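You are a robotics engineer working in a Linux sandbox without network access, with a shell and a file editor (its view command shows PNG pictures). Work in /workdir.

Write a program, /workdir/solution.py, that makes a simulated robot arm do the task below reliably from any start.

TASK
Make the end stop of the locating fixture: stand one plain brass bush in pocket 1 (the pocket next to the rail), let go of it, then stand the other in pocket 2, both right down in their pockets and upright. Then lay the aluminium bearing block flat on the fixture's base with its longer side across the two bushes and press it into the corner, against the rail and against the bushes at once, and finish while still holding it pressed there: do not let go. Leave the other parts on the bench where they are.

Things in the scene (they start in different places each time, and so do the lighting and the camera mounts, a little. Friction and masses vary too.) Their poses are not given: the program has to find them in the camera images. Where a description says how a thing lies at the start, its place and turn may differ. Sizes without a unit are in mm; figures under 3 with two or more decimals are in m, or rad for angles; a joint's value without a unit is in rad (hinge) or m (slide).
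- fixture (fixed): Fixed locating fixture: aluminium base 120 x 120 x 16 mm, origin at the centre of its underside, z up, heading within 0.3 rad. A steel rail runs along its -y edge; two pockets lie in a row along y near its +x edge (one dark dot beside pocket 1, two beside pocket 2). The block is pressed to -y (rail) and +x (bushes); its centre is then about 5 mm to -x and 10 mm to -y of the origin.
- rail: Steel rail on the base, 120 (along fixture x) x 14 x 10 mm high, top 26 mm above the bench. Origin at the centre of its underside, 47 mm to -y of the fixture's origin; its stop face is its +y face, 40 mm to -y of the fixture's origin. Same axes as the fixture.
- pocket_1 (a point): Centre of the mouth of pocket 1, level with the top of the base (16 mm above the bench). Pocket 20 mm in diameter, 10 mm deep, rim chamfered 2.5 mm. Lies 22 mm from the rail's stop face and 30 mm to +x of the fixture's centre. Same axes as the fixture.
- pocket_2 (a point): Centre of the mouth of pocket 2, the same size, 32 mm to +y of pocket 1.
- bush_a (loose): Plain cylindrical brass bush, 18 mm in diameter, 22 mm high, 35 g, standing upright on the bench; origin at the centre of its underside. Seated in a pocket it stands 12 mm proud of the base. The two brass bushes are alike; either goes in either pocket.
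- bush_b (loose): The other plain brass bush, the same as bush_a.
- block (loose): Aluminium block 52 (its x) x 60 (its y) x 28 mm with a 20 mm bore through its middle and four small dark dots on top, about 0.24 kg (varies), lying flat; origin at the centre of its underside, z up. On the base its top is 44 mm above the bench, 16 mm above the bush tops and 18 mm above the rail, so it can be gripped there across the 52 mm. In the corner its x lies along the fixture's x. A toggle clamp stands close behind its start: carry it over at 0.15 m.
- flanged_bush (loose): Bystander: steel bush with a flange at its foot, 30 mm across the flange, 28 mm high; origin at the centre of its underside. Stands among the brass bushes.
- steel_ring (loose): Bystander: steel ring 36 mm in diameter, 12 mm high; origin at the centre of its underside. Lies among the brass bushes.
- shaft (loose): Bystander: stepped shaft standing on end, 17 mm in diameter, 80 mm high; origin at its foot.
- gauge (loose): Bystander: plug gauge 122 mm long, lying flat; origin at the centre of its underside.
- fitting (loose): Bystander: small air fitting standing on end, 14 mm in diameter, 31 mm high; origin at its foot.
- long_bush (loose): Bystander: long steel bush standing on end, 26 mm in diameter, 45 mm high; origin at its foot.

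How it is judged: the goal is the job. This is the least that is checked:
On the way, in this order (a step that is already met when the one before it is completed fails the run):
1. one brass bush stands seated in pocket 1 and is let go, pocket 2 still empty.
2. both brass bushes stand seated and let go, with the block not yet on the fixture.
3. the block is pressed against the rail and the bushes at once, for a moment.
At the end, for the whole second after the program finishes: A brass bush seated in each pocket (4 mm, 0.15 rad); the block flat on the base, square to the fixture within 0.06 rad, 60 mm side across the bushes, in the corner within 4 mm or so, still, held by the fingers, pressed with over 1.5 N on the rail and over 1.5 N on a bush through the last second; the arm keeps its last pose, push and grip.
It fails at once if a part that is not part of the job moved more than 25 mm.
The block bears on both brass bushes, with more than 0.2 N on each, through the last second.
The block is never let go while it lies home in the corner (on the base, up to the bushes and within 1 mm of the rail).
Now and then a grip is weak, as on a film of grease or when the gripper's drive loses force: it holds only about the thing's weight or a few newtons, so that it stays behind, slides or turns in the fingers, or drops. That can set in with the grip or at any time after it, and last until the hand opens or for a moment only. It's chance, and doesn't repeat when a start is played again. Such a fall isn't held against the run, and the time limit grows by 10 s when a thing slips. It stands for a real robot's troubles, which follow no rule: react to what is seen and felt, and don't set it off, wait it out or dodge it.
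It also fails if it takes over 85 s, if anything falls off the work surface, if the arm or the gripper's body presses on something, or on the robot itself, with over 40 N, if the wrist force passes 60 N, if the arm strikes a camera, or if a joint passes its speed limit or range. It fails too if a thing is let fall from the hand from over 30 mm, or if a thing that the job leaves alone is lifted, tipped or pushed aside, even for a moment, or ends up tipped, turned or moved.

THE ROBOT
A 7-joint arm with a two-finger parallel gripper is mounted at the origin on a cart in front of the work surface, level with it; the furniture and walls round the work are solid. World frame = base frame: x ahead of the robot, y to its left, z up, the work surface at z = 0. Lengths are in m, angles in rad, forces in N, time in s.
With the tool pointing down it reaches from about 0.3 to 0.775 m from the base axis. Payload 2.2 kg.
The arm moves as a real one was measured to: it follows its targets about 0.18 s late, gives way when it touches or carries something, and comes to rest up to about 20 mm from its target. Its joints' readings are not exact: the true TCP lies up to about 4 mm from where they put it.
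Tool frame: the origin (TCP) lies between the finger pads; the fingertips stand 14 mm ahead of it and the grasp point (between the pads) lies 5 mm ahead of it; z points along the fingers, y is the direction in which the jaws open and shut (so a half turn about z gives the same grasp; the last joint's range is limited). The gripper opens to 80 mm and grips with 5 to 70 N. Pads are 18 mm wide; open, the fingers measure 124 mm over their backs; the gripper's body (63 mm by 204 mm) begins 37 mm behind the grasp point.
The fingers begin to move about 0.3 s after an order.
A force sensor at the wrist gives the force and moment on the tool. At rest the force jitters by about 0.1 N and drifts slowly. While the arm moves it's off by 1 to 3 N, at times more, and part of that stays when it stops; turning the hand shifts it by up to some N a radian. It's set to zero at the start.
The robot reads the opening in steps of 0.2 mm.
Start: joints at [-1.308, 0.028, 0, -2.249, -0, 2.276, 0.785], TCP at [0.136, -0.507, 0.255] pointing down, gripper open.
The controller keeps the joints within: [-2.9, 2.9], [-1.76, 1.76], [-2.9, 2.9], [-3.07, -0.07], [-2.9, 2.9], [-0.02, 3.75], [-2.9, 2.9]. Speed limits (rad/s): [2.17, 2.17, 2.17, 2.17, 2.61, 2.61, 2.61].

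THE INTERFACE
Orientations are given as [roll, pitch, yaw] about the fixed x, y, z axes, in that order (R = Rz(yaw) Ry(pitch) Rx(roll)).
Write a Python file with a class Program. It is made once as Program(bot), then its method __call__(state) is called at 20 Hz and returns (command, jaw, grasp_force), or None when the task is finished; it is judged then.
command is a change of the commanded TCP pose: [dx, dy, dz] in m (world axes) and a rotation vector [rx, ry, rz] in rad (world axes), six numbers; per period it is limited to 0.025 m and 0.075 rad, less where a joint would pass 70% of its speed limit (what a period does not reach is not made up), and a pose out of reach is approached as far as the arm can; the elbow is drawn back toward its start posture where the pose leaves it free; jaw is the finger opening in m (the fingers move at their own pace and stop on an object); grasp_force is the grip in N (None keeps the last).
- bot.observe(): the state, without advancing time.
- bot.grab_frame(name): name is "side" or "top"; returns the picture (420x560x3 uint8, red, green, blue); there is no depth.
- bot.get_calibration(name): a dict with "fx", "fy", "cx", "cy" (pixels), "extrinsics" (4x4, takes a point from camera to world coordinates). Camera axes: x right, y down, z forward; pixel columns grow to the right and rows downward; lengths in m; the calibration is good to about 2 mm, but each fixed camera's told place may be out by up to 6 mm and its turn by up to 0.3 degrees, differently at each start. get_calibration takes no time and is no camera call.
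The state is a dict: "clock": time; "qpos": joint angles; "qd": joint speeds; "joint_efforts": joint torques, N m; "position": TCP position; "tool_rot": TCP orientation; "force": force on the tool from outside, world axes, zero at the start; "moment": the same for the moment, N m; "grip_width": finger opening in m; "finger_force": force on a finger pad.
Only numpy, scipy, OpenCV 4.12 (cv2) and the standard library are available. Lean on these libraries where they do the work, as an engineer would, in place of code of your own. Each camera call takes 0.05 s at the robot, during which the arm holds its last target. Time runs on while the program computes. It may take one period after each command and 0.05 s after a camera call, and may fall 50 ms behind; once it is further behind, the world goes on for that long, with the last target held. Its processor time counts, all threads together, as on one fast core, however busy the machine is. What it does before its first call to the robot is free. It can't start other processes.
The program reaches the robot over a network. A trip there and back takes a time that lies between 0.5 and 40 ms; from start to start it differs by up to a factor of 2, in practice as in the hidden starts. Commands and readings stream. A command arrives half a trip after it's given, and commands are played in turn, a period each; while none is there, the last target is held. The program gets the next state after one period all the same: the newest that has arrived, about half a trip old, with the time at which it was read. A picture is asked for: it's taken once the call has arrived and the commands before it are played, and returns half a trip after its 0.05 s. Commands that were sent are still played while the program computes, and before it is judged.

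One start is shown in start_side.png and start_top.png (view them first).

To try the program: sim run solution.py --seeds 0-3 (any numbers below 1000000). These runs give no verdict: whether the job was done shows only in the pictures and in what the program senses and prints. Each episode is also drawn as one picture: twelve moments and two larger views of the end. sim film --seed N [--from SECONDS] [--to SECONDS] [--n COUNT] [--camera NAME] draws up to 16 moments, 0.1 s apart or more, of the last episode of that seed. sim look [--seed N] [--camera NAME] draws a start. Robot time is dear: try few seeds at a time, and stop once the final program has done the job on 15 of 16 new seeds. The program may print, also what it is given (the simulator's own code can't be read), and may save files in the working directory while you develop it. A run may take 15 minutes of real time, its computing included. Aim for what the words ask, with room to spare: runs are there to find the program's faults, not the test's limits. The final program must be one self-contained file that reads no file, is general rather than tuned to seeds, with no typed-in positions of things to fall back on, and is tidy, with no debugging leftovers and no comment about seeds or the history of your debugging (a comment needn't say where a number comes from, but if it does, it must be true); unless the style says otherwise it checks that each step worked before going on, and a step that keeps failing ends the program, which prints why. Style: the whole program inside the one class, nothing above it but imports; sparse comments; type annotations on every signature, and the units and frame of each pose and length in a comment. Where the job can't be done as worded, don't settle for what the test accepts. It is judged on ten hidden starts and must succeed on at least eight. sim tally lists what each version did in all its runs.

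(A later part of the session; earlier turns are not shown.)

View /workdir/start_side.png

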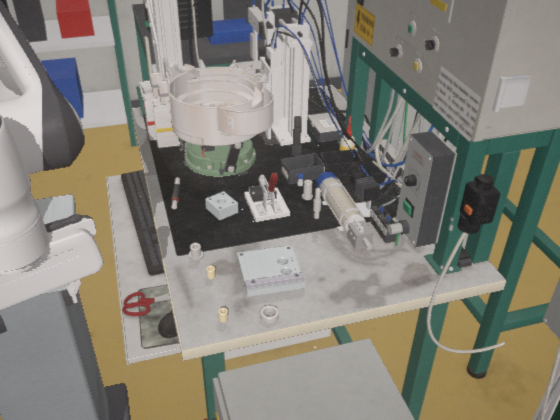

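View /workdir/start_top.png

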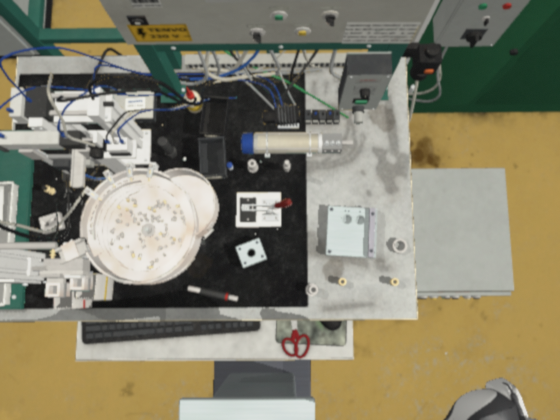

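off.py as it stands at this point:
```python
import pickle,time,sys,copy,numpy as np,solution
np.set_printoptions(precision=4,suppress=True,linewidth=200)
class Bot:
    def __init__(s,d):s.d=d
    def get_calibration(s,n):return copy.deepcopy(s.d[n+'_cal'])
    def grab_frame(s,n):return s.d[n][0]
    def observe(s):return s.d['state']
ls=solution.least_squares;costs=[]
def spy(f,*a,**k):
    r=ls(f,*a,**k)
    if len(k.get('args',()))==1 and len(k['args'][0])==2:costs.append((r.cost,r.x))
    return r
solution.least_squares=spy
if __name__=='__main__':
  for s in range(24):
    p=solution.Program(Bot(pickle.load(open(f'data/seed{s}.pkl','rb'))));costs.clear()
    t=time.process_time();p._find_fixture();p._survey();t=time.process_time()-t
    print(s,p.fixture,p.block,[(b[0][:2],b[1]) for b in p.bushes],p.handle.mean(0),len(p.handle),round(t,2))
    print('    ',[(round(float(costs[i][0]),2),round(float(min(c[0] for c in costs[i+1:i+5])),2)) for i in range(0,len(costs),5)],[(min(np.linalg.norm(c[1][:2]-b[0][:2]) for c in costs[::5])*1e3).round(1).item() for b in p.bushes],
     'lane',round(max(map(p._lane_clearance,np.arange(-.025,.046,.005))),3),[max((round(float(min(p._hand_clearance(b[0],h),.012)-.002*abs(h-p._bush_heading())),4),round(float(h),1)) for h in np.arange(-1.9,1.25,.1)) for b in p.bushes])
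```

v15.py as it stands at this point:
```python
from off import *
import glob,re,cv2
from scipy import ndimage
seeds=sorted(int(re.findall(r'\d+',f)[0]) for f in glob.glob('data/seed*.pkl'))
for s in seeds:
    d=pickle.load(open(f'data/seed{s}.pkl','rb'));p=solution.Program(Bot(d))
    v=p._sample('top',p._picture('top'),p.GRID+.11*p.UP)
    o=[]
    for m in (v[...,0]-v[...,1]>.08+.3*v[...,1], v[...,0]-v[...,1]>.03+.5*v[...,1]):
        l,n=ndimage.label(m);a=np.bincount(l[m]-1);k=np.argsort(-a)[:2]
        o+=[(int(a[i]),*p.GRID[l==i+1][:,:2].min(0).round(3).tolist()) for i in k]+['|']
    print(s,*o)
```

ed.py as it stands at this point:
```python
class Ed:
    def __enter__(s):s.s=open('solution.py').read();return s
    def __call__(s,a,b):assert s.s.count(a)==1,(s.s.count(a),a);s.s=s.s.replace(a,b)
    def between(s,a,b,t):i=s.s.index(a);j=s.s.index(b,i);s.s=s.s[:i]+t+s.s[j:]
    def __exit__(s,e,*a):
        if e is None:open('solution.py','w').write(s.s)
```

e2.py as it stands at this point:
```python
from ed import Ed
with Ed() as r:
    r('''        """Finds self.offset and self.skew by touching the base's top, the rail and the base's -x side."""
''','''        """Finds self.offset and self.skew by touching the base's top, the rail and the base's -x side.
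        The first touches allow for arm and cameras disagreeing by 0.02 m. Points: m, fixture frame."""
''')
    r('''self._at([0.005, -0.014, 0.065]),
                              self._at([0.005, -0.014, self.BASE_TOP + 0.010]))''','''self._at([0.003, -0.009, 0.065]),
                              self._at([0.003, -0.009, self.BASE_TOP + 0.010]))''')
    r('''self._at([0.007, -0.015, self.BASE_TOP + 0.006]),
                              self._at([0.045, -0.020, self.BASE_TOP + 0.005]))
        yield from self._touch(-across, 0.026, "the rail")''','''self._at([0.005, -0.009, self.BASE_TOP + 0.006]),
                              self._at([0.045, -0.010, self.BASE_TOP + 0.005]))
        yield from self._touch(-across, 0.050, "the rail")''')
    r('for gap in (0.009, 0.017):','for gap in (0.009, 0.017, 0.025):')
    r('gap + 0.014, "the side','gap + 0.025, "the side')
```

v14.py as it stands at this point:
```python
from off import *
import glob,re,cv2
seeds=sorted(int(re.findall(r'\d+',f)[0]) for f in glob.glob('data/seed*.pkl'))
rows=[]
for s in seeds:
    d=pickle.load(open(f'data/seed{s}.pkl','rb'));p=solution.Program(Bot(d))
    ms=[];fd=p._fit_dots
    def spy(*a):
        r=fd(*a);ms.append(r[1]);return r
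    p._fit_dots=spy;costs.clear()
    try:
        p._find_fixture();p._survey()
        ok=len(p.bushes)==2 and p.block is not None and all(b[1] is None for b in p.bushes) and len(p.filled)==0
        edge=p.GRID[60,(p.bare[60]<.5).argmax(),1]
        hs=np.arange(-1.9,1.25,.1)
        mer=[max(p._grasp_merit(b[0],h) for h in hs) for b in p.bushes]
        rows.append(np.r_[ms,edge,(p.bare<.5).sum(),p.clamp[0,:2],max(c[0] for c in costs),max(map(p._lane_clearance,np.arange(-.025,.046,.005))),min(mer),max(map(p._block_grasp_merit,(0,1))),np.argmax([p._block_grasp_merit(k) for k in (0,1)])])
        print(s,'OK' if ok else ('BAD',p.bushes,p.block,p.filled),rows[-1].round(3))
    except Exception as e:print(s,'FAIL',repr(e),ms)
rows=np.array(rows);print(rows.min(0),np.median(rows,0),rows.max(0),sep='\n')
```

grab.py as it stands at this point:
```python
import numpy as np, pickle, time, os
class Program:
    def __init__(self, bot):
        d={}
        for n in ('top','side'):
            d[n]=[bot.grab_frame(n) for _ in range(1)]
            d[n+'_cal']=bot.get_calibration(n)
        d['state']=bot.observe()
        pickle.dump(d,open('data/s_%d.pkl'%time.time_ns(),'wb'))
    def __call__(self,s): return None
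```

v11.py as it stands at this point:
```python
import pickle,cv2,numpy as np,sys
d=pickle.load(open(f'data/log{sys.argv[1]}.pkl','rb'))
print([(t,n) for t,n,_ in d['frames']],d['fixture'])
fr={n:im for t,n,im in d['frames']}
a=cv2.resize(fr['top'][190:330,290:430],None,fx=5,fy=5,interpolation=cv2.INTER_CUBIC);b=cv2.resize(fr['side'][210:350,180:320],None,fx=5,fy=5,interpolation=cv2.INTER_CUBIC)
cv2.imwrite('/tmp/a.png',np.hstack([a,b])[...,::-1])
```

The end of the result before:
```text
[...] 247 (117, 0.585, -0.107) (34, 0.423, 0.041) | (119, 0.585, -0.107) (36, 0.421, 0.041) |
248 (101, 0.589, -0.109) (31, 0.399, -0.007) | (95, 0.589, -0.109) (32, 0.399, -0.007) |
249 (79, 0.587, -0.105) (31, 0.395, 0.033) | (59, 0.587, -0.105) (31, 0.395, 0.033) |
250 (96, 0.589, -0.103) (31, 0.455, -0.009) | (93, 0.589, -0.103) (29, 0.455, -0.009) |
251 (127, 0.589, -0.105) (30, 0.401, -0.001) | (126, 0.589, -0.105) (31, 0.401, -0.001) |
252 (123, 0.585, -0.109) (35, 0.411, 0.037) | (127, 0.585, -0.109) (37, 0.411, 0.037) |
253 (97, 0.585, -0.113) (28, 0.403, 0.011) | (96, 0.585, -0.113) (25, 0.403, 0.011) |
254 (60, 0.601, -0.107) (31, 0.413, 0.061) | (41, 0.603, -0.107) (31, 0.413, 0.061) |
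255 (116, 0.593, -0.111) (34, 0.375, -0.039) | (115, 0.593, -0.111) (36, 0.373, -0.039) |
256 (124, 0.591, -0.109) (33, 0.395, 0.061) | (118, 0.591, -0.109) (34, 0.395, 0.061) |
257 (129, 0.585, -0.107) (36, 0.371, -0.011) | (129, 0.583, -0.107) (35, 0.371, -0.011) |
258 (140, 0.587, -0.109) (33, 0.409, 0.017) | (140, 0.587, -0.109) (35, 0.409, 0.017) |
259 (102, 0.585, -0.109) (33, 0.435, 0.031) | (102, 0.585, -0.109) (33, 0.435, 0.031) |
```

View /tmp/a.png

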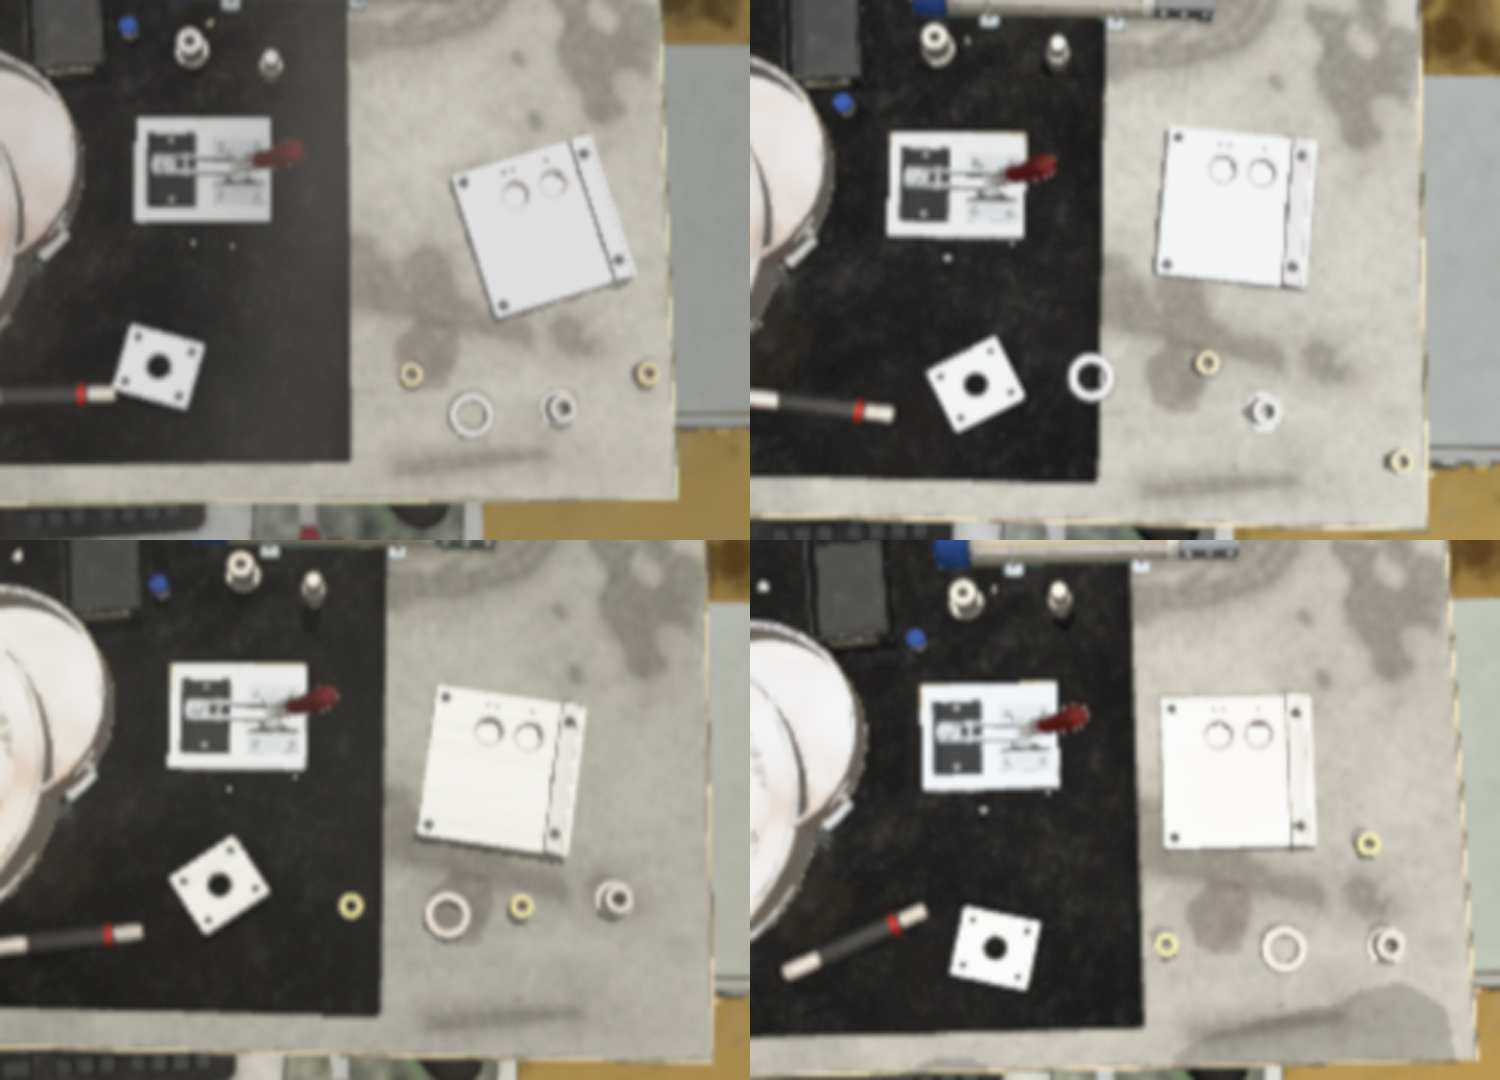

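```bash
cd /workdir && cat > v15.py <<'EOF'
from off import *
import glob,re,cv2
from scipy import ndimage
seeds=sorted(int(re.findall(r'\d+',f)[0]) for f in glob.glob('data/seed*.pkl'))
R=[];M=[]
for s in seeds:
    d=pickle.load(open(f'data/seed{s}.pkl','rb'));p=solution.Program(Bot(d))
    im=p._picture('top');v=p._sample('top',im,p.GRID+.11*p.UP)
    m=v[...,0]-v[...,1]-abs(v[...,1]-v[...,2])>.07
    l,n=ndimage.label(m);a=np.r_[np.bincount(l[m]-1),0];k=np.argsort(-a)[:2];h=p.GRID[l==k[0]+1]
    R.append([a[k[0]],a[k[1]],h[:,0].mean(),h[:,1].min()])
    g=im.mean(2);pose=p._search_dots(g,p.SCREWS,p.BASE_PLAIN,.4)
    o=[]
    for k in (0,5,7):
        gg=g if k==0 else g/(cv2.morphologyEx(g,cv2.MORPH_CLOSE,np.ones((k,k)))+1e-3)
        o.append(p._fit_dots('top',gg,p.SCREWS,pose))
    M.append([x[1] for x in o]+list((o[1][0]-o[0][0])*1e3)+list((o[2][0]-o[0][0])*1e3))
    if s in (106,231):print(s,np.array(M[-1]))
for A in (R,M):
    A=np.array(A);print(A.min(0),A.mean(0),A.std(0),A.max(0),sep='\n');print()
EOF
python3 v15.py
```

```text
106 [ 0.9011  0.5811  0.67    0.0816 -0.3335 -2.1765  0.056  -0.2311 -1.8736]
231 [ 0.4024  0.0908  0.2818  0.0123 -0.4776  2.5638  0.0075 -0.219   0.7381]
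[127.      40.       0.5854  -0.119 ]
[160.2353  48.7765   0.5959  -0.1086]
[13.3643  3.2408  0.0037  0.0038]
[193.      54.       0.6048  -0.101 ]

[ 0.0486  0.0422  0.0466 -0.0887 -0.4776 -2.1765 -0.1525 -0.2311 -1.8736]
[ 0.1562  0.1408  0.1518 -0.0005 -0.0768 -0.0593 -0.0015 -0.0215 -0.0855]
[0.1058 0.0745 0.0841 0.0311 0.0773 0.5149 0.0389 0.0517 0.5147]
[0.9011 0.5811 0.67   0.0816 0.0481 2.5638 0.0884 0.1761 1.095 ]
```

```bash
cd /workdir && cat > e2.py <<'EOF'
from ed import Ed
with Ed() as r:
    r('''        """Refines a flat pose on the dots' sub-pixel centres; also gives the worst miss in pixels."""
''','''        """Refines a flat pose on the dots' sub-pixel centres. Also gives their miss in pixels,
        but for the worst one, which the edge of a shadow may cross."""
''')
    r('''        centres = []
        for guess in''','''        centres, evened = [], grey / (cv2.morphologyEx(grey, cv2.MORPH_CLOSE, np.ones((5, 5))) + 0.001)
        for guess in''')
    r('values = grey[pixels[:, 1], pixels[:, 0]]','values = evened[pixels[:, 1], pixels[:, 0]]')
    r('''        fit = least_squares(pose_misfit, pose)
        return fit.x, np.abs(fit.fun).max()
''','''        fit = least_squares(pose_misfit, least_squares(pose_misfit, pose).x, loss="cauchy", f_scale=0.2)
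        return fit.x, np.sort(np.linalg.norm(fit.fun.reshape(-1, 2), axis=1))[-2]
''')
    r('''        view = self._sample("top", images["top"], self.GRID + 0.11 * self.UP)
        handle = self.GRID[self._largest(view[..., 0] - view[..., 1] > 0.08 + 0.3 * view[..., 1])]
''','''        red, green, blue = cv2.split(self._sample("top", images["top"], self.GRID + 0.11 * self.UP))
        handle = self.GRID[self._largest(red - green - abs(green - blue) > 0.07)]
''')
    r('''        self._find_fixture()
        self._survey()
        if len(self.bushes) < 2 or self.block is None:
            raise self.Fault("the two brass bushes and the block are not all in view")
        yield from self._register_arm()
        for pocket in (0, 1):
            yield from self._seat_bush(pocket)
        yield from self._fit_block()
''','''        yield from self._first_look()
        yield from self._register_arm()
        for pocket in (0, 1):
            yield from self._seat_bush(pocket)
        yield from self._fit_block()

    def _first_look(self) -> Steps:
        """Finds the fixture and the parts; failing that, moves the arm's shadow and tries again."""
        for _ in range(self.TRIES):
            try:
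                self._find_fixture()
                self._survey()
                if len(self.bushes) < 2 or self.block is None:
                    raise self.Fault("the two brass bushes and the block are not all in view")
                return
            except self.Fault as why:
                print(f"Looking: {why}.")
                yield from self._move(self.goal + [-0.03, 0.0, 0.03, 0.0, 0.0])
                yield from self._wait(0.3)
        raise self.Fault("could not find the fixture and the parts")
''')
EOF
cp solution.py old_solution.py; python3 e2.py; python3 v14.py > /tmp/o.txt; grep -v OK /tmp/o.txt; grep -E '^(106|219|231|215|220) ' /tmp/o.txt; cat > v16.py <<'EOF'
from off import *
import glob,re,old_solution
seeds=sorted(int(re.findall(r'\d+',f)[0]) for f in glob.glob('data/seed*.pkl'))
A=[]
for s in seeds:
    if s==106:continue
    o=[]
    for M in (old_solution,solution):
        p=M.Program(Bot(pickle.load(open(f'data/seed{s}.pkl','rb'))));p._find_fixture();p._survey()
        o.append(np.r_[p.fixture,p.offset[:2],p.block,p.clamp[0,:2]])
    A.append((o[1]-o[0])*1e3)
A=np.array(A);print(A.mean(0).round(2),A.std(0).round(2),abs(A).max(0).round(2),np.array([s for s in seeds if s!=106])[abs(A).argmax(0)],sep='\n')
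EOF
python3 v16.py
```

```text
[    0.0331     0.0365     0.0161    -0.155  20331.         0.5854    -0.119      0.0318     0.0174     0.0017     0.001      0.    ]
[    0.1012     0.1507     0.0717    -0.145  21993.         0.5956    -0.109      0.0599     0.035      0.0098     0.002      0.    ]
[    0.2449     0.4622     0.1546    -0.135  23148.         0.6048    -0.101      0.9199     0.035      0.01       0.002      1.    ]
106 OK [    0.079     0.277     0.133    -0.149 22905.        0.593    -0.113     0.04      0.035     0.01      0.002     0.   ]
215 OK [    0.11      0.462     0.08     -0.141 21825.        0.596    -0.107     0.114     0.035     0.008     0.002     0.   ]
219 OK [    0.201     0.296     0.057    -0.139 20331.        0.594    -0.103     0.113     0.035     0.01      0.002     0.   ]
220 OK [    0.099     0.416     0.084    -0.143 21344.        0.598    -0.107     0.094     0.035     0.01      0.002     0.   ]
231 OK [    0.074     0.086     0.116    -0.149 21830.        0.604    -0.113     0.041     0.034     0.009     0.002     0.   ]
[-0.   -0.08 -0.02  0.01  0.12  0.01  0.01  0.   -0.14  1.57 -3.86]
[ 0.03  0.09  0.68  0.04  0.09  0.05  0.05  0.    1.75 19.42 17.37]
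[  0.1    0.47   2.58   0.13   0.42   0.21   0.12   0.     6.04 178.39 162.  ]
[258 231 231 243 256  20 234   0  20 219 219]
```

```bash
cd /workdir && cat > e2.py <<'EOF'
from ed import Ed
with Ed() as r:
    r('self._move(self.goal + [-0.03, 0.0, 0.03, 0.0, 0.0])','self._move(np.r_[0.7 * self.goal[:3] + 0.3 * self.PARK, self.goal[3:]])')
    r('if miss > 0.8:','if miss > 0.6:')
    r('if miss > 1.2:','if miss > 1.0:')
    r('''        if miss > 1.0:
            return None''','''        if miss > 0.7:
            return None''')
EOF
python3 e2.py; python3 - <<'EOF'
import pickle,numpy as np,solution,copy
np.set_printoptions(precision=4,suppress=True,linewidth=200)
for s in (24,25,26):
  d=pickle.load(open(f'data/log{s}.pkl','rb'))
  class Bot:
    t=0
    def get_calibration(s,n):return copy.deepcopy(d['cal'][n])
    def grab_frame(s,n):return [im for t,m,im in d['frames'] if m==n and t>=s.t][0]
    def observe(s):return d['log'][0]
  b=Bot();p=solution.Program(b);p._find_fixture()
  for t in sorted({t for t,m,im in d['frames'] if m=='top'}):
    b.t=t;p._survey();print(s,t,p.block,len(p.bushes),len(p.filled),p.clamp[0])
EOF
rm old_solution.py; awk 'length>110{print FNR": "length}' solution.py; sim run solution.py --seeds 106; sim run solution.py --seeds 108-111
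```

```text
24 0.0 [ 0.4246 -0.0143  0.028   0.4512] 2 0 [ 0.5913 -0.101   0.    ]
24 30.975 [ 0.4246 -0.0143  0.028   0.4514] 1 1 [ 0.5912 -0.101   0.    ]
24 50.9917 [ 0.4246 -0.0143  0.028   0.4513] 1 1 [ 0.5912 -0.101   0.    ]
25 0.0 [ 0.4222 -0.0835  0.028   0.2924] 2 0 [ 0.5913 -0.109   0.    ]
25 32.2083 [ 0.4223 -0.0835  0.028   0.2918] 1 1 [ 0.5913 -0.109   0.    ]
25 51.6583 [ 0.4315 -0.1964  0.0256  1.0436] 0 2 [ 0.5913 -0.109   0.    ]
26 0.0 [ 0.4402 -0.0076  0.028  -0.1322] 2 0 [ 0.5896 -0.105   0.    ]
26 32.4 [ 0.4402 -0.0076  0.028  -0.1325] 1 1 [ 0.5896 -0.105   0.    ]
26 44.2583 [ 0.4402 -0.0076  0.028  -0.1325] 1 1 [ 0.5896 -0.105   0.    ]
26 63.35 [ 0.5221 -0.3587  0.0256  0.7787] 0 2 [ 0.5895 -0.105   0.    ]
seed 106: ran (55.7 s, 0.38 s of it while the program computed)
  peaks (forces smoothed over 0.04 s; joint_speed as a share of its limit): {'wrist_N': 31.17, 'joint_speed': 0.45}
  printed:
    The grip is weak: putting the part back.
    Done: holding the block with 26 N toward the bushes and 11 N toward the rail.
seed 106 drawn, picture: /workdir/pics/film_125_106.png
1 run
seed 108: ran (50.64 s, 0.38 s of it while the program computed)
  peaks (forces smoothed over 0.04 s; joint_speed as a share of its limit): {'wrist_N': 30.33, 'joint_speed': 0.48}
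  printed:
    Done: holding the block with 26 N toward the bushes and 10 N toward the rail.
seed 109: ran (51.23 s, 0.38 s of it while the program computed)
  peaks (forces smoothed over 0.04 s; joint_speed as a share of its limit): {'wrist_N': 34.75, 'joint_speed': 0.53}
  printed:
    Done: holding the block with 28 N toward the bushes and 10 N toward the rail.
seed 110: ran (55.69 s, 0.38 s of it while the program computed)
  peaks (forces smoothed over 0.04 s; joint_speed as a share of its limit): {'wrist_N': 31.28, 'joint_speed': 0.52}
  printed:
    The grip is weak: putting the part back.
    Done: holding the block with 26 N toward the bushes and 10 N toward the rail.
seed 111: ran (56.97 s, 0.38 s of it while the program computed)
  peaks (forces smoothed over 0.04 s; joint_speed as a share of its limit): {'wrist_N': 30.48, 'joint_speed': 0.51}
  printed:
    The grip is weak: putting the part back.
    Done: holding the block with 26 N toward the bushes and 10 N toward the rail.
seed 108 drawn, picture: /workdir/pics/film_129_108.png
seed 109 drawn, picture: /workdir/pics/film_129_109.png
seed 110 drawn, picture: /workdir/pics/film_129_110.png
seed 111 drawn, picture: /workdir/pics/film_129_111.png
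4 run
```

```bash
cd /workdir && sim run solution.py --seeds 112-115; cat > ends.py <<'EOF'
import cv2,sys,glob,numpy as np,os
o=[]
for s in sys.argv[1:]:
    f=max(glob.glob(f'pics/film_*_{s}.png'),key=os.path.getmtime);a=cv2.imread(f)
    c=cv2.resize(a[850:1070,760:1060],None,fx=2,fy=2,interpolation=cv2.INTER_CUBIC);cv2.putText(c,s,(5,25),0,.8,(0,255,255),2);o.append(c)
while len(o)%3:o.append(0*o[0])
cv2.imwrite('/tmp/a.png',np.vstack([np.hstack(o[i:i+3]) for i in range(0,len(o),3)]))
EOF
python3 ends.py 106 $(seq 108 115)
```

View /tmp/a.png

```text
seed 112: ran (49.73 s, 0.37 s of it while the program computed)
  peaks (forces smoothed over 0.04 s; joint_speed as a share of its limit): {'wrist_N': 30.22, 'joint_speed': 0.53}
  printed:
    Done: holding the block with 26 N toward the bushes and 10 N toward the rail.
seed 113: ran (51.0 s, 0.4 s of it while the program computed)
  peaks (forces smoothed over 0.04 s; joint_speed as a share of its limit): {'wrist_N': 30.66, 'joint_speed': 0.49}
  printed:
    Done: holding the block with 25 N toward the bushes and 10 N toward the rail.
seed 114: ran (52.69 s, 0.39 s of it while the program computed)
  peaks (forces smoothed over 0.04 s; joint_speed as a share of its limit): {'wrist_N': 34.38, 'joint_speed': 0.52}
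  printed:
    Done: holding the block with 25 N toward the bushes and 10 N toward the rail.
seed 115: ran (51.71 s, 0.36 s of it while the program computed)
  peaks (forces smoothed over 0.04 s; joint_speed as a share of its limit): {'wrist_N': 30.7, 'joint_speed': 0.39}
  printed:
    Done: holding the block with 25 N toward the bushes and 10 N toward the rail.
seed 112 drawn, picture: /workdir/pics/film_133_112.png
seed 113 drawn, picture: /workdir/pics/film_133_113.png
seed 114 drawn, picture: /workdir/pics/film_133_114.png
seed 115 drawn, picture: /workdir/pics/film_133_115.png
4 run
```

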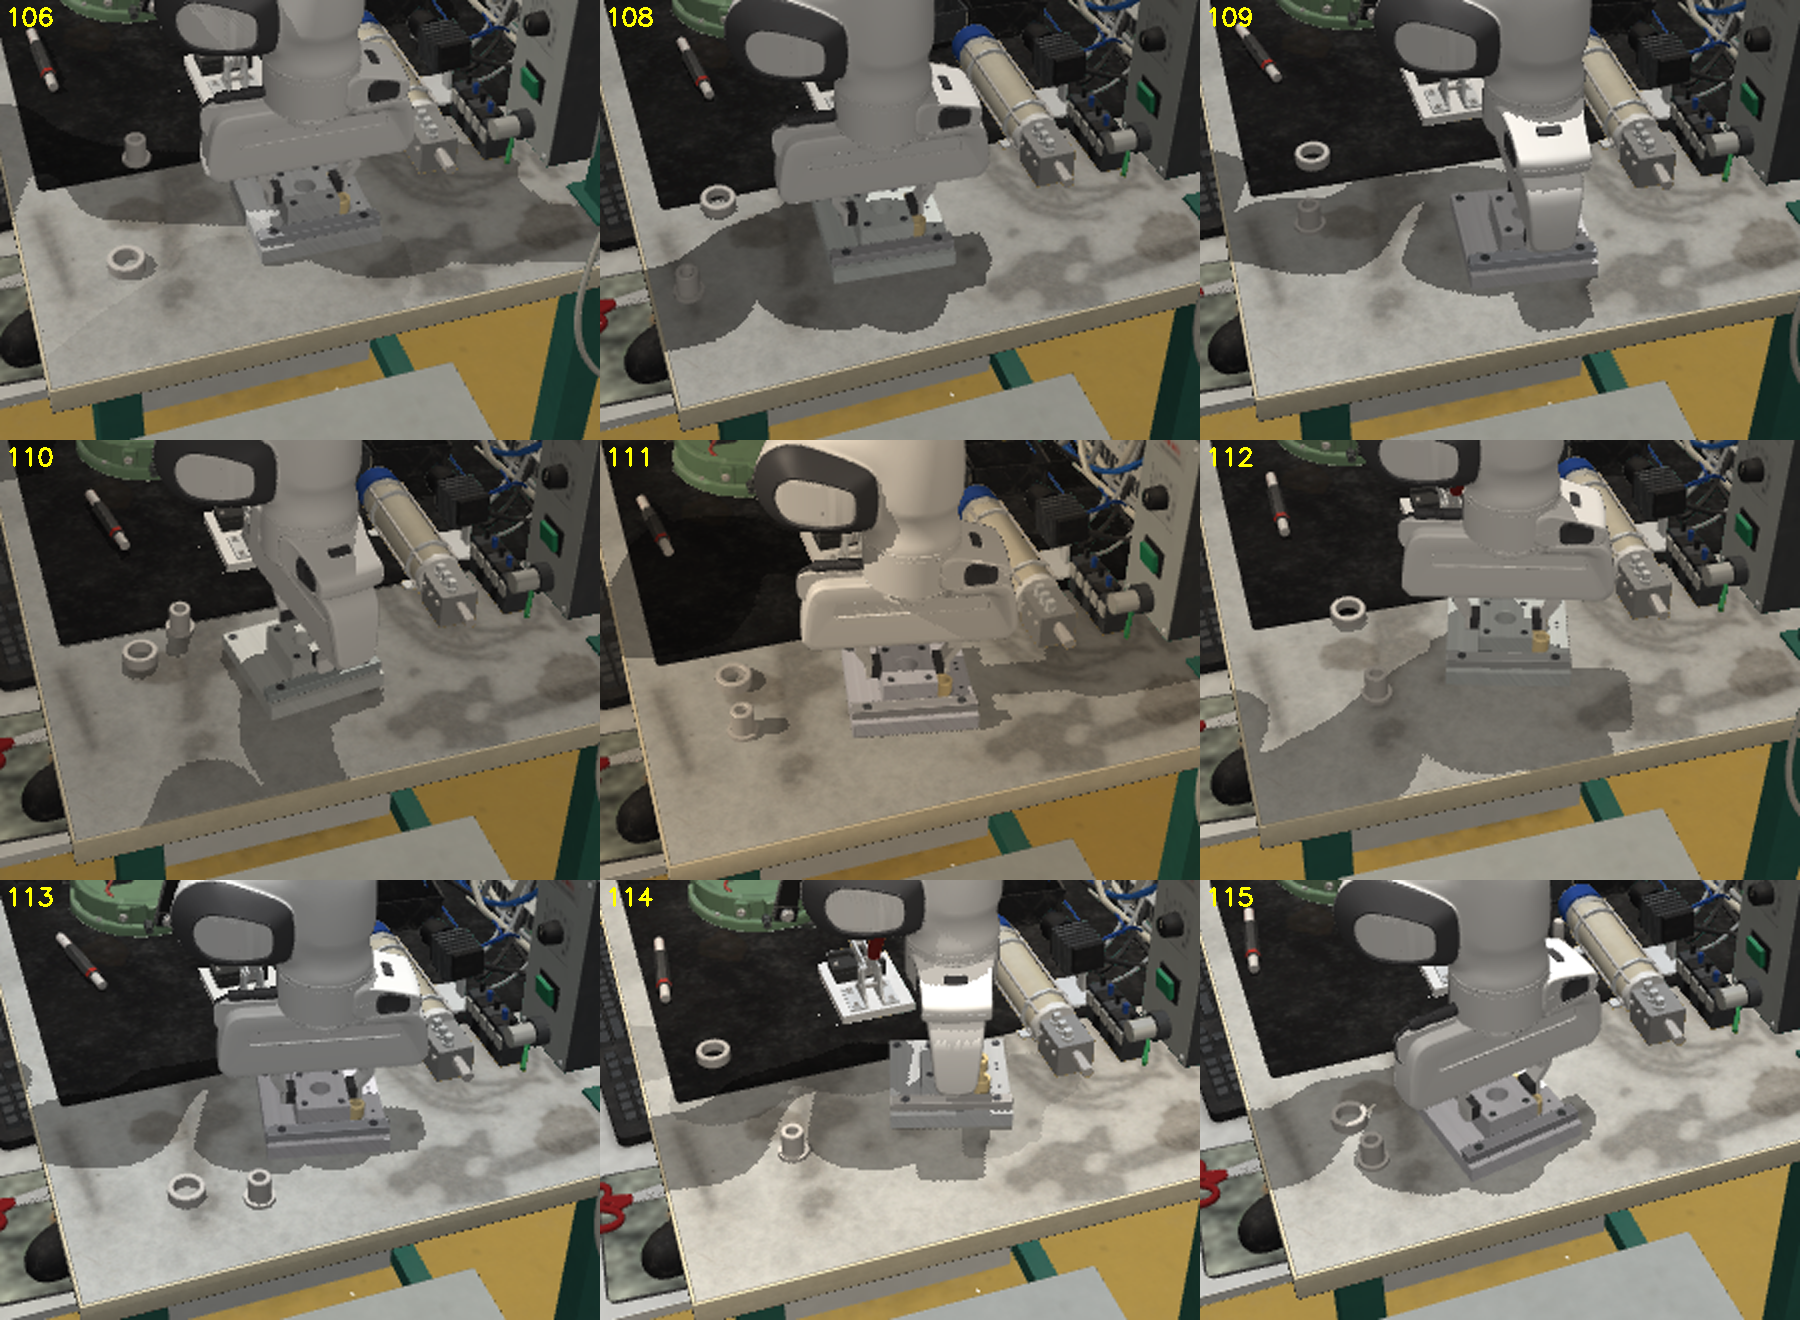

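```bash
cd /workdir && sim run solution.py --seeds 116-119 | grep -v drawn
```

```text
seed 116: ran (55.63 s, 0.38 s of it while the program computed)
  peaks (forces smoothed over 0.04 s; joint_speed as a share of its limit): {'wrist_N': 31.77, 'joint_speed': 0.48}
  printed:
    The grip is weak: putting the part back.
    Done: holding the block with 26 N toward the bushes and 11 N toward the rail.
seed 117: ran (7.0 s, 0.8 s of it while the program computed)
  peaks (forces smoothed over 0.04 s; joint_speed as a share of its limit): {'wrist_N': 0.86, 'joint_speed': 0.09}
  printed:
    Looking: the two brass bushes and the block are not all in view.
    Looking: the two brass bushes and the block are not all in view.
    Looking: the two brass bushes and the block are not all in view.
    Looking: the two brass bushes and the block are not all in view.
    Stopped: could not find the fixture and the parts.
seed 118: ran (50.68 s, 0.38 s of it while the program computed)
  peaks (forces smoothed over 0.04 s; joint_speed as a share of its limit): {'wrist_N': 32.6, 'joint_speed': 0.5}
  printed:
    Done: holding the block with 27 N toward the bushes and 10 N toward the rail.
seed 119: ran (52.23 s, 0.38 s of it while the program computed)
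  peaks (forces smoothed over 0.04 s; joint_speed as a share of its limit): {'wrist_N': 33.85, 'joint_speed': 0.52}
  printed:
    Done: holding the block with 28 N toward the bushes and 10 N toward the rail.
4 run
```

```bash
cd /workdir && sim run grab.py --seeds 117 >/dev/null && mv data/s_*.pkl data/seed117.pkl && python3 - <<'EOF'
from off import *
import cv2
d=pickle.load(open('data/seed117.pkl','rb'));p=solution.Program(Bot(d));p._find_fixture()
fb=p._fit_bush
def spy(y,r,g):
    o=fb(y,r,g);print('guess',g,o,costs[-1:]);return o
p._fit_bush=spy;p._survey();print(p.fixture,p.block,p.bushes,p.filled)
a=cv2.resize(d['top'][0][170:330,220:430],None,fx=4,fy=4,interpolation=cv2.INTER_CUBIC);b=cv2.resize(d['side'][0][190:350,140:350],None,fx=4,fy=4,interpolation=cv2.INTER_CUBIC)
cv2.imwrite('/tmp/a.png',np.hstack([a,b])[...,::-1])
EOF
```

View /tmp/a.png

```text
guess [ 0.425  -0.259   0.0086] [(array([ 0.4248, -0.2606,  0.0086]), None)] [(np.float64(0.03785311135379222), array([ 0.4246, -0.2605]))]
guess [ 0.473  -0.287   0.0086] [(array([ 0.4727, -0.2884,  0.0086]), None)] [(np.float64(0.03269208159715207), array([ 0.4725, -0.2883]))]
[ 0.5835 -0.2858 -0.0868] None [(array([ 0.4727, -0.2884,  0.0086]), None), (array([ 0.4248, -0.2606,  0.0086]), None)] []
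```

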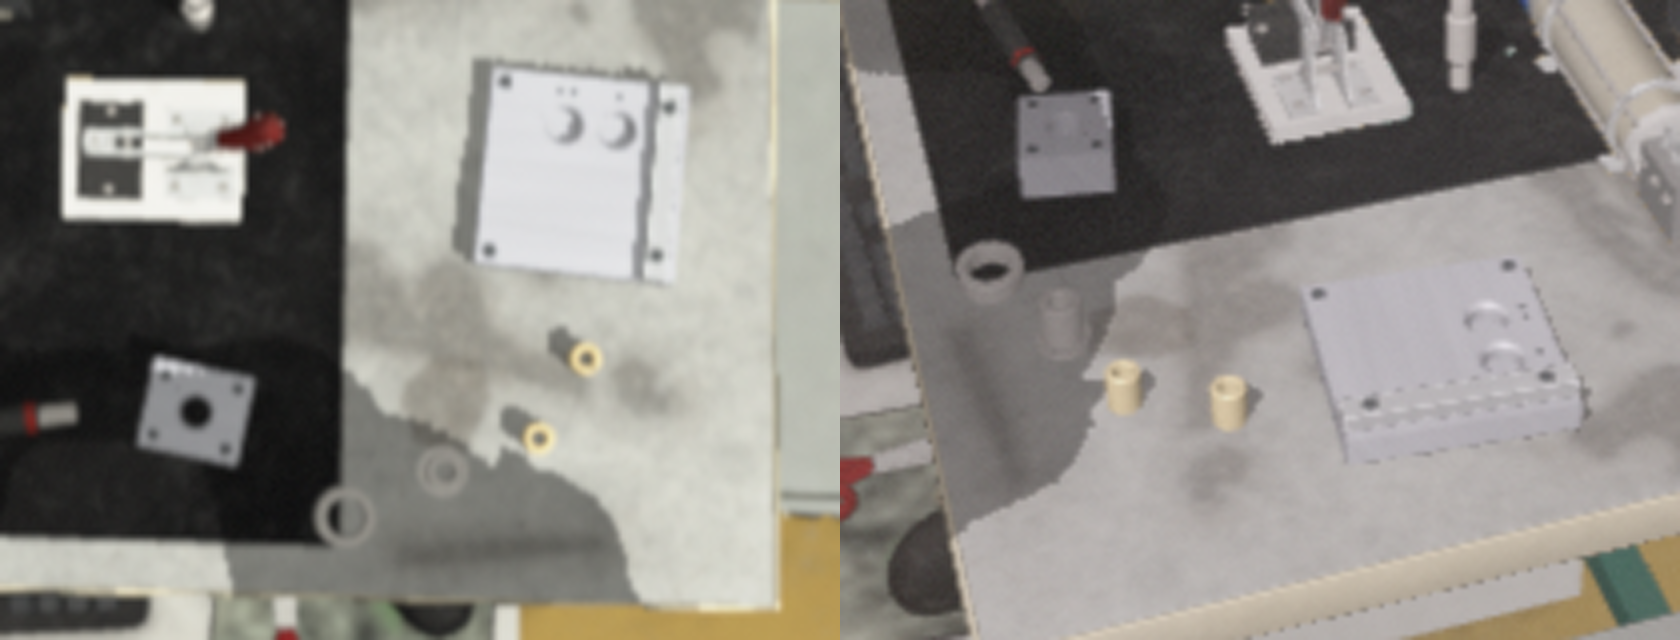

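```bash
cd /workdir && cat > v17.py <<'EOF'
from off import *
import cv2
d=pickle.load(open('data/seed117.pkl','rb'));p=solution.Program(Bot(d));p._find_fixture()
g=p._picture('top').mean(2);pose=p._search_dots(g,p.BLOCK_DOTS,p.BLOCK_PLAIN,np.pi/2);print(pose,p._fit_dots('top',g,p.BLOCK_DOTS,pose),p._project('top',np.r_[pose[:2],.028]))
for P in (pose,):
  print(p._sample('top',p._dark_dots(g),p._to_scene(P,p.BLOCK_DOTS)[None]),p._sample('top',g,p._to_scene(P,p.BLOCK_PLAIN)[None]))
print(p._dark_dots(g)[258:290,252:286].max(),g[270,262])
EOF
python3 v17.py
```

```text
[ 0.617  -0.309  -0.4208] (array([ 0.6197, -0.3093, -0.3484]), np.float64(1.0125818883188098)) [375.5389 199.0254]
[[0.2491 0.29   0.3573 0.1395]] [[1.1101 0.9098 1.1194 0.9282]]
0.4632806 0.72665626
```

```bash
cd /workdir && cat > v17.py <<'EOF'
from off import *
import cv2,glob,re
def line_closed(g,n=7):
    row=np.ones((1,n),np.uint8);e=np.eye(5,dtype=np.uint8)
    return np.min([cv2.morphologyEx(g,cv2.MORPH_CLOSE,k) for k in (row,row.T,e,e[::-1].copy())],axis=0)
def old(g):return solution.Program._dark_dots(g)
def new(g):c=line_closed(g);return (c-g)/(c+.2)
def new5(g):c=line_closed(g,5);return (c-g)/(c+.2)
def vol(p,g,dark,cap,dots,plain,span):
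    L=[(pt,p._sample('top',im,p.GRID+pt[2]*p.UP)) for im,pts in((dark,dots),(np.minimum(g,cap),plain)) for pt in pts]
    best=0
    for h in np.arange(-span,span,.05):
        sc=1.
        for pt,l in L:
            r,c=(pt@p._axes(h))[:2]/p.CELL;sc=sc*cv2.warpAffine(l,np.array([[1,0,-c],[0,1,-r]]),l.shape[::-1])
        best=np.maximum(best,sc)
    return best
seeds=sorted(int(re.findall(r'\d+',f)[0]) for f in glob.glob('data/seed*.pkl'))
rng=np.random.default_rng(0);R=[]
for s in seeds:
    p=solution.Program(Bot(pickle.load(open(f'data/seed{s}.pkl','rb'))));p._find_fixture();g=p._picture('top').mean(2)
    v=vol(p,g,new(g),.6,p.BLOCK_DOTS,p.BLOCK_PLAIN,np.pi/2);blk=p.GRID[np.unravel_index(v.argmax(),v.shape)]
    row=[]
    for c,dots,plain,span in((blk,p.BLOCK_DOTS,p.BLOCK_PLAIN,np.pi/2),(np.r_[p.fixture[:2],0],p.SCREWS,p.BASE_PLAIN,.4)):
        px=p._project('top',c+[0,0,.02]);Y,X=np.mgrid[:420,:560];o=rng.normal(size=2)*20
        sh=cv2.GaussianBlur(np.where(np.hypot(X-px[0]-o[0],Y-px[1]-o[1])<40,.55,1).astype(np.float32),(0,0),.8)
        near=np.linalg.norm(p.GRID-c,axis=2)<.008
        for gg in (g,g*sh):
            for f,cap in((old,1.),(new,.6),(new5,.6)):
                v=vol(p,gg,f(gg),cap,dots,plain,span);row.append(v[near].max()/v[~near].max())
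    R.append(row)
R=np.array(R);np.set_printoptions(precision=2);print(np.sort(R,axis=0)[[0,1,2,5,43]]);print(R[seeds.index(117)])
EOF
python3 v17.py
```

```text
[[   0.      1.07    0.26    0.      0.      0.      1.8    18.06   91.87    1.6     0.04    0.02]
 [   0.17   28.15  143.15    0.01    0.07    0.02    3.94   62.12  133.32    1.79    7.39   24.66]
 [   2.4    32.78  153.07    0.12    2.84   30.19    5.89   64.81  146.68    2.63   23.3    29.18]
 [   2.91   58.04  239.71    0.63   29.28  104.26   10.54  134.27  368.85    4.1    52.25  108.5 ]
 [  19.58  417.52 2023.44    3.99  257.95 1351.77   55.64 1249.48 3815.25   24.42  984.01 2984.94]]
[    0.17    28.15   299.11     0.01     2.84    30.19    10.54 17491.77 39509.76    10.92 13185.85 29783.64]
```

```bash
cd /workdir && sed -i 's/v=vol(p,g,new(g),.6,p.BLOCK_DOTS/v=vol(p,g,new5(g),.6,p.BLOCK_DOTS/' v17.py && cat >> v17.py <<'EOF'
for c in (2,5,8,11):print(c,[(seeds[i],round(R[i,c],2)) for i in np.argsort(R[:,c])[:4]])
EOF
sed -i 's/^        near=/        if s in SHOW:cv2.imwrite(f"\/tmp\/sh{s}_{len(row)}.png",cv2.resize((np.hstack([g*sh,3*new5(g*sh)])[170:330]*200).clip(0,255).astype(np.uint8)[:,np.r_[220:430,780:990]],None,fx=3,fy=3))\n        near=/; s/^rng=/SHOW=seeds\nrng=/' v17.py; python3 v17.py
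```

```text
[[   0.02    0.19    1.09    0.      0.      0.      1.8    18.06   91.87    1.6     0.04    0.02]
 [   0.17   28.15  143.15    0.01    0.08    0.45    3.94   62.12  133.32    1.79    7.39   24.66]
 [   2.4    32.78  153.07    0.12    2.84   30.19    5.89   64.81  146.68    2.63   23.3    29.18]
 [   2.91   58.04  239.71    0.63   29.28  104.26   10.54  134.27  368.85    4.1    52.25  108.5 ]
 [  19.58  417.52 2023.44    3.99  257.95 1351.77   55.64 1249.48 3815.25   24.42  984.01 2984.94]]
[    0.17    28.15   299.11     0.01     2.84    30.19    10.54 17491.77 39509.76    10.92 13185.85 29783.64]
2 [(20, np.float32(1.09)), (230, np.float32(143.15)), (225, np.float32(153.07)), (250, np.float32(161.07))]
5 [(230, np.float32(0.0)), (20, np.float32(0.45)), (117, np.float32(30.19)), (215, np.float32(53.25))]
8 [(225, np.float32(91.87)), (216, np.float32(133.32)), (255, np.float32(146.68)), (246, np.float32(188.56))]
11 [(206, np.float32(0.02)), (246, np.float32(24.66)), (5, np.float32(29.18)), (219, np.float32(63.94))]
```

```bash
cd /workdir && python3 -c "
import cv2,numpy as np
cv2.imwrite('/tmp/a.png',np.vstack([cv2.imread('/tmp/sh%s.png'%k) for k in ('20_0','230_0','206_6')]))"
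```

View /tmp/a.png

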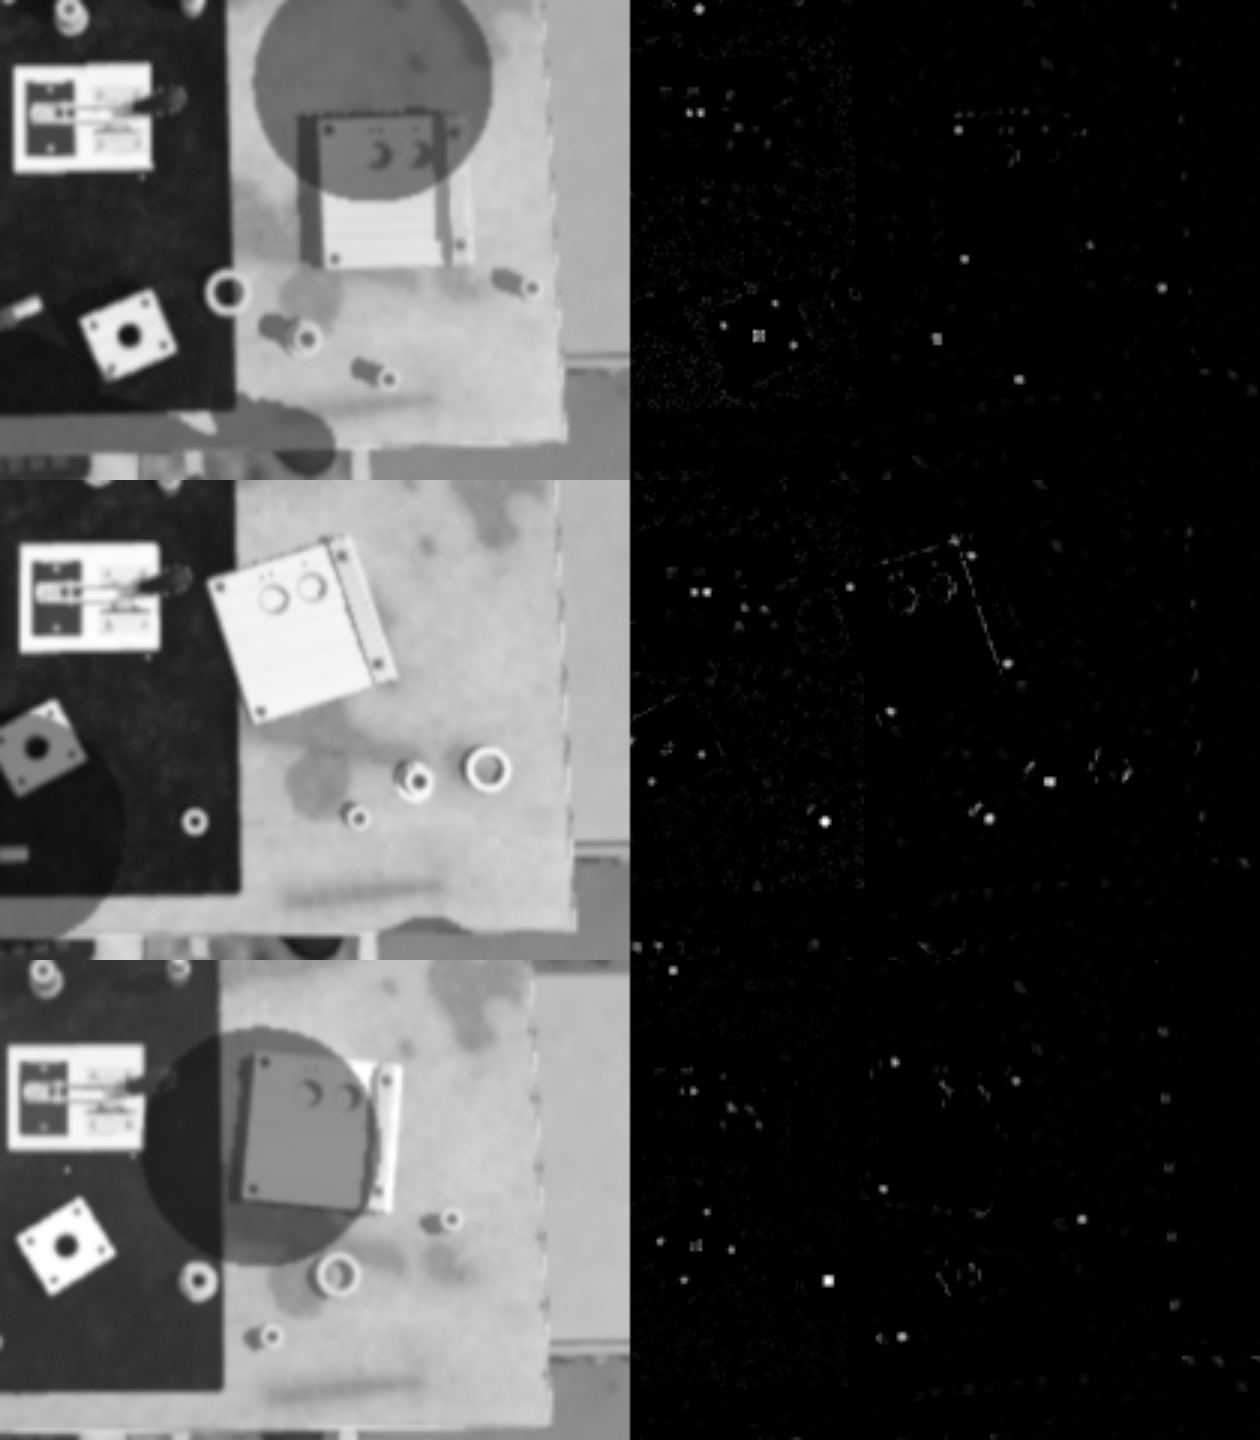

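```bash
cd /workdir && python3 - <<'EOF'
s=open('v17.py').read()
s=s.replace("for f,cap in((old,1.),(new,.6),(new5,.6)):","for f,cap in((f2,.6),(f4,.6),(mix,.6)):").replace("v=vol(p,g,new5(g),.6","v=vol(p,g,f2(g),.6")
s=s.replace("def vol(","def f2(g):return new5(g)+.02\ndef f4(g):return new5(g)+.04\ndef mix(g):return new5(g)+.1*old(g)+.015\ndef vol(").replace("SHOW=seeds","SHOW=()").replace("for c in (2,5,8,11)","for c in range(12)")
open('v17.py','w').write(s)
EOF
python3 v17.py
```

```text
[[ 13.67   8.46  18.97   3.08   1.16   4.42  14.64   7.86  19.96   8.43   4.35  12.22]
 [ 21.24   8.59  24.91   3.94   2.38   5.6   17.54   9.18  25.82   9.16   5.17  12.36]
 [ 25.28   9.21  28.95   5.82   3.18   6.83  18.51   9.76  26.3   10.55   5.76  19.97]
 [ 27.93  12.39  32.93   8.66   4.38   9.5   26.94  13.4   35.83  14.3    7.02  26.47]
 [ 71.15  26.14  85.69  43.01  18.38  56.28 101.96  33.98 160.35  75.27  26.47 118.65]]
[ 27.93   9.81  41.06   3.08   1.16   4.42 111.42  33.46 188.04  86.25  26.47 144.94]
0 [(20, np.float32(13.67)), (236, np.float32(21.24)), (233, np.float32(25.28)), (202, np.float32(25.4))]
1 [(236, np.float32(8.46)), (20, np.float32(8.59)), (233, np.float32(9.21)), (117, np.float32(9.81))]
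2 [(20, np.float32(18.97)), (255, np.float32(24.91)), (236, np.float32(28.95)), (246, np.float32(32.16))]
3 [(117, np.float32(3.08)), (230, np.float32(3.94)), (21, np.float32(5.82)), (201, np.float32(7.59))]
4 [(117, np.float32(1.16)), (230, np.float32(2.38)), (21, np.float32(3.18)), (234, np.float32(3.64))]
5 [(117, np.float32(4.42)), (230, np.float32(5.6)), (21, np.float32(6.83)), (201, np.float32(7.58))]
6 [(241, np.float32(14.64)), (22, np.float32(17.54)), (248, np.float32(18.51)), (255, np.float32(19.82))]
7 [(241, np.float32(7.86)), (22, np.float32(9.18)), (248, np.float32(9.76)), (255, np.float32(10.41))]
8 [(241, np.float32(19.96)), (22, np.float32(25.82)), (248, np.float32(26.3)), (255, np.float32(27.85))]
9 [(5, np.float32(8.43)), (246, np.float32(9.16)), (219, np.float32(10.55)), (206, np.float32(10.83))]
10 [(219, np.float32(4.35)), (5, np.float32(5.17)), (255, np.float32(5.76)), (246, np.float32(5.8))]
11 [(246, np.float32(12.22)), (5, np.float32(12.36)), (241, np.float32(19.97)), (219, np.float32(20.34))]
```

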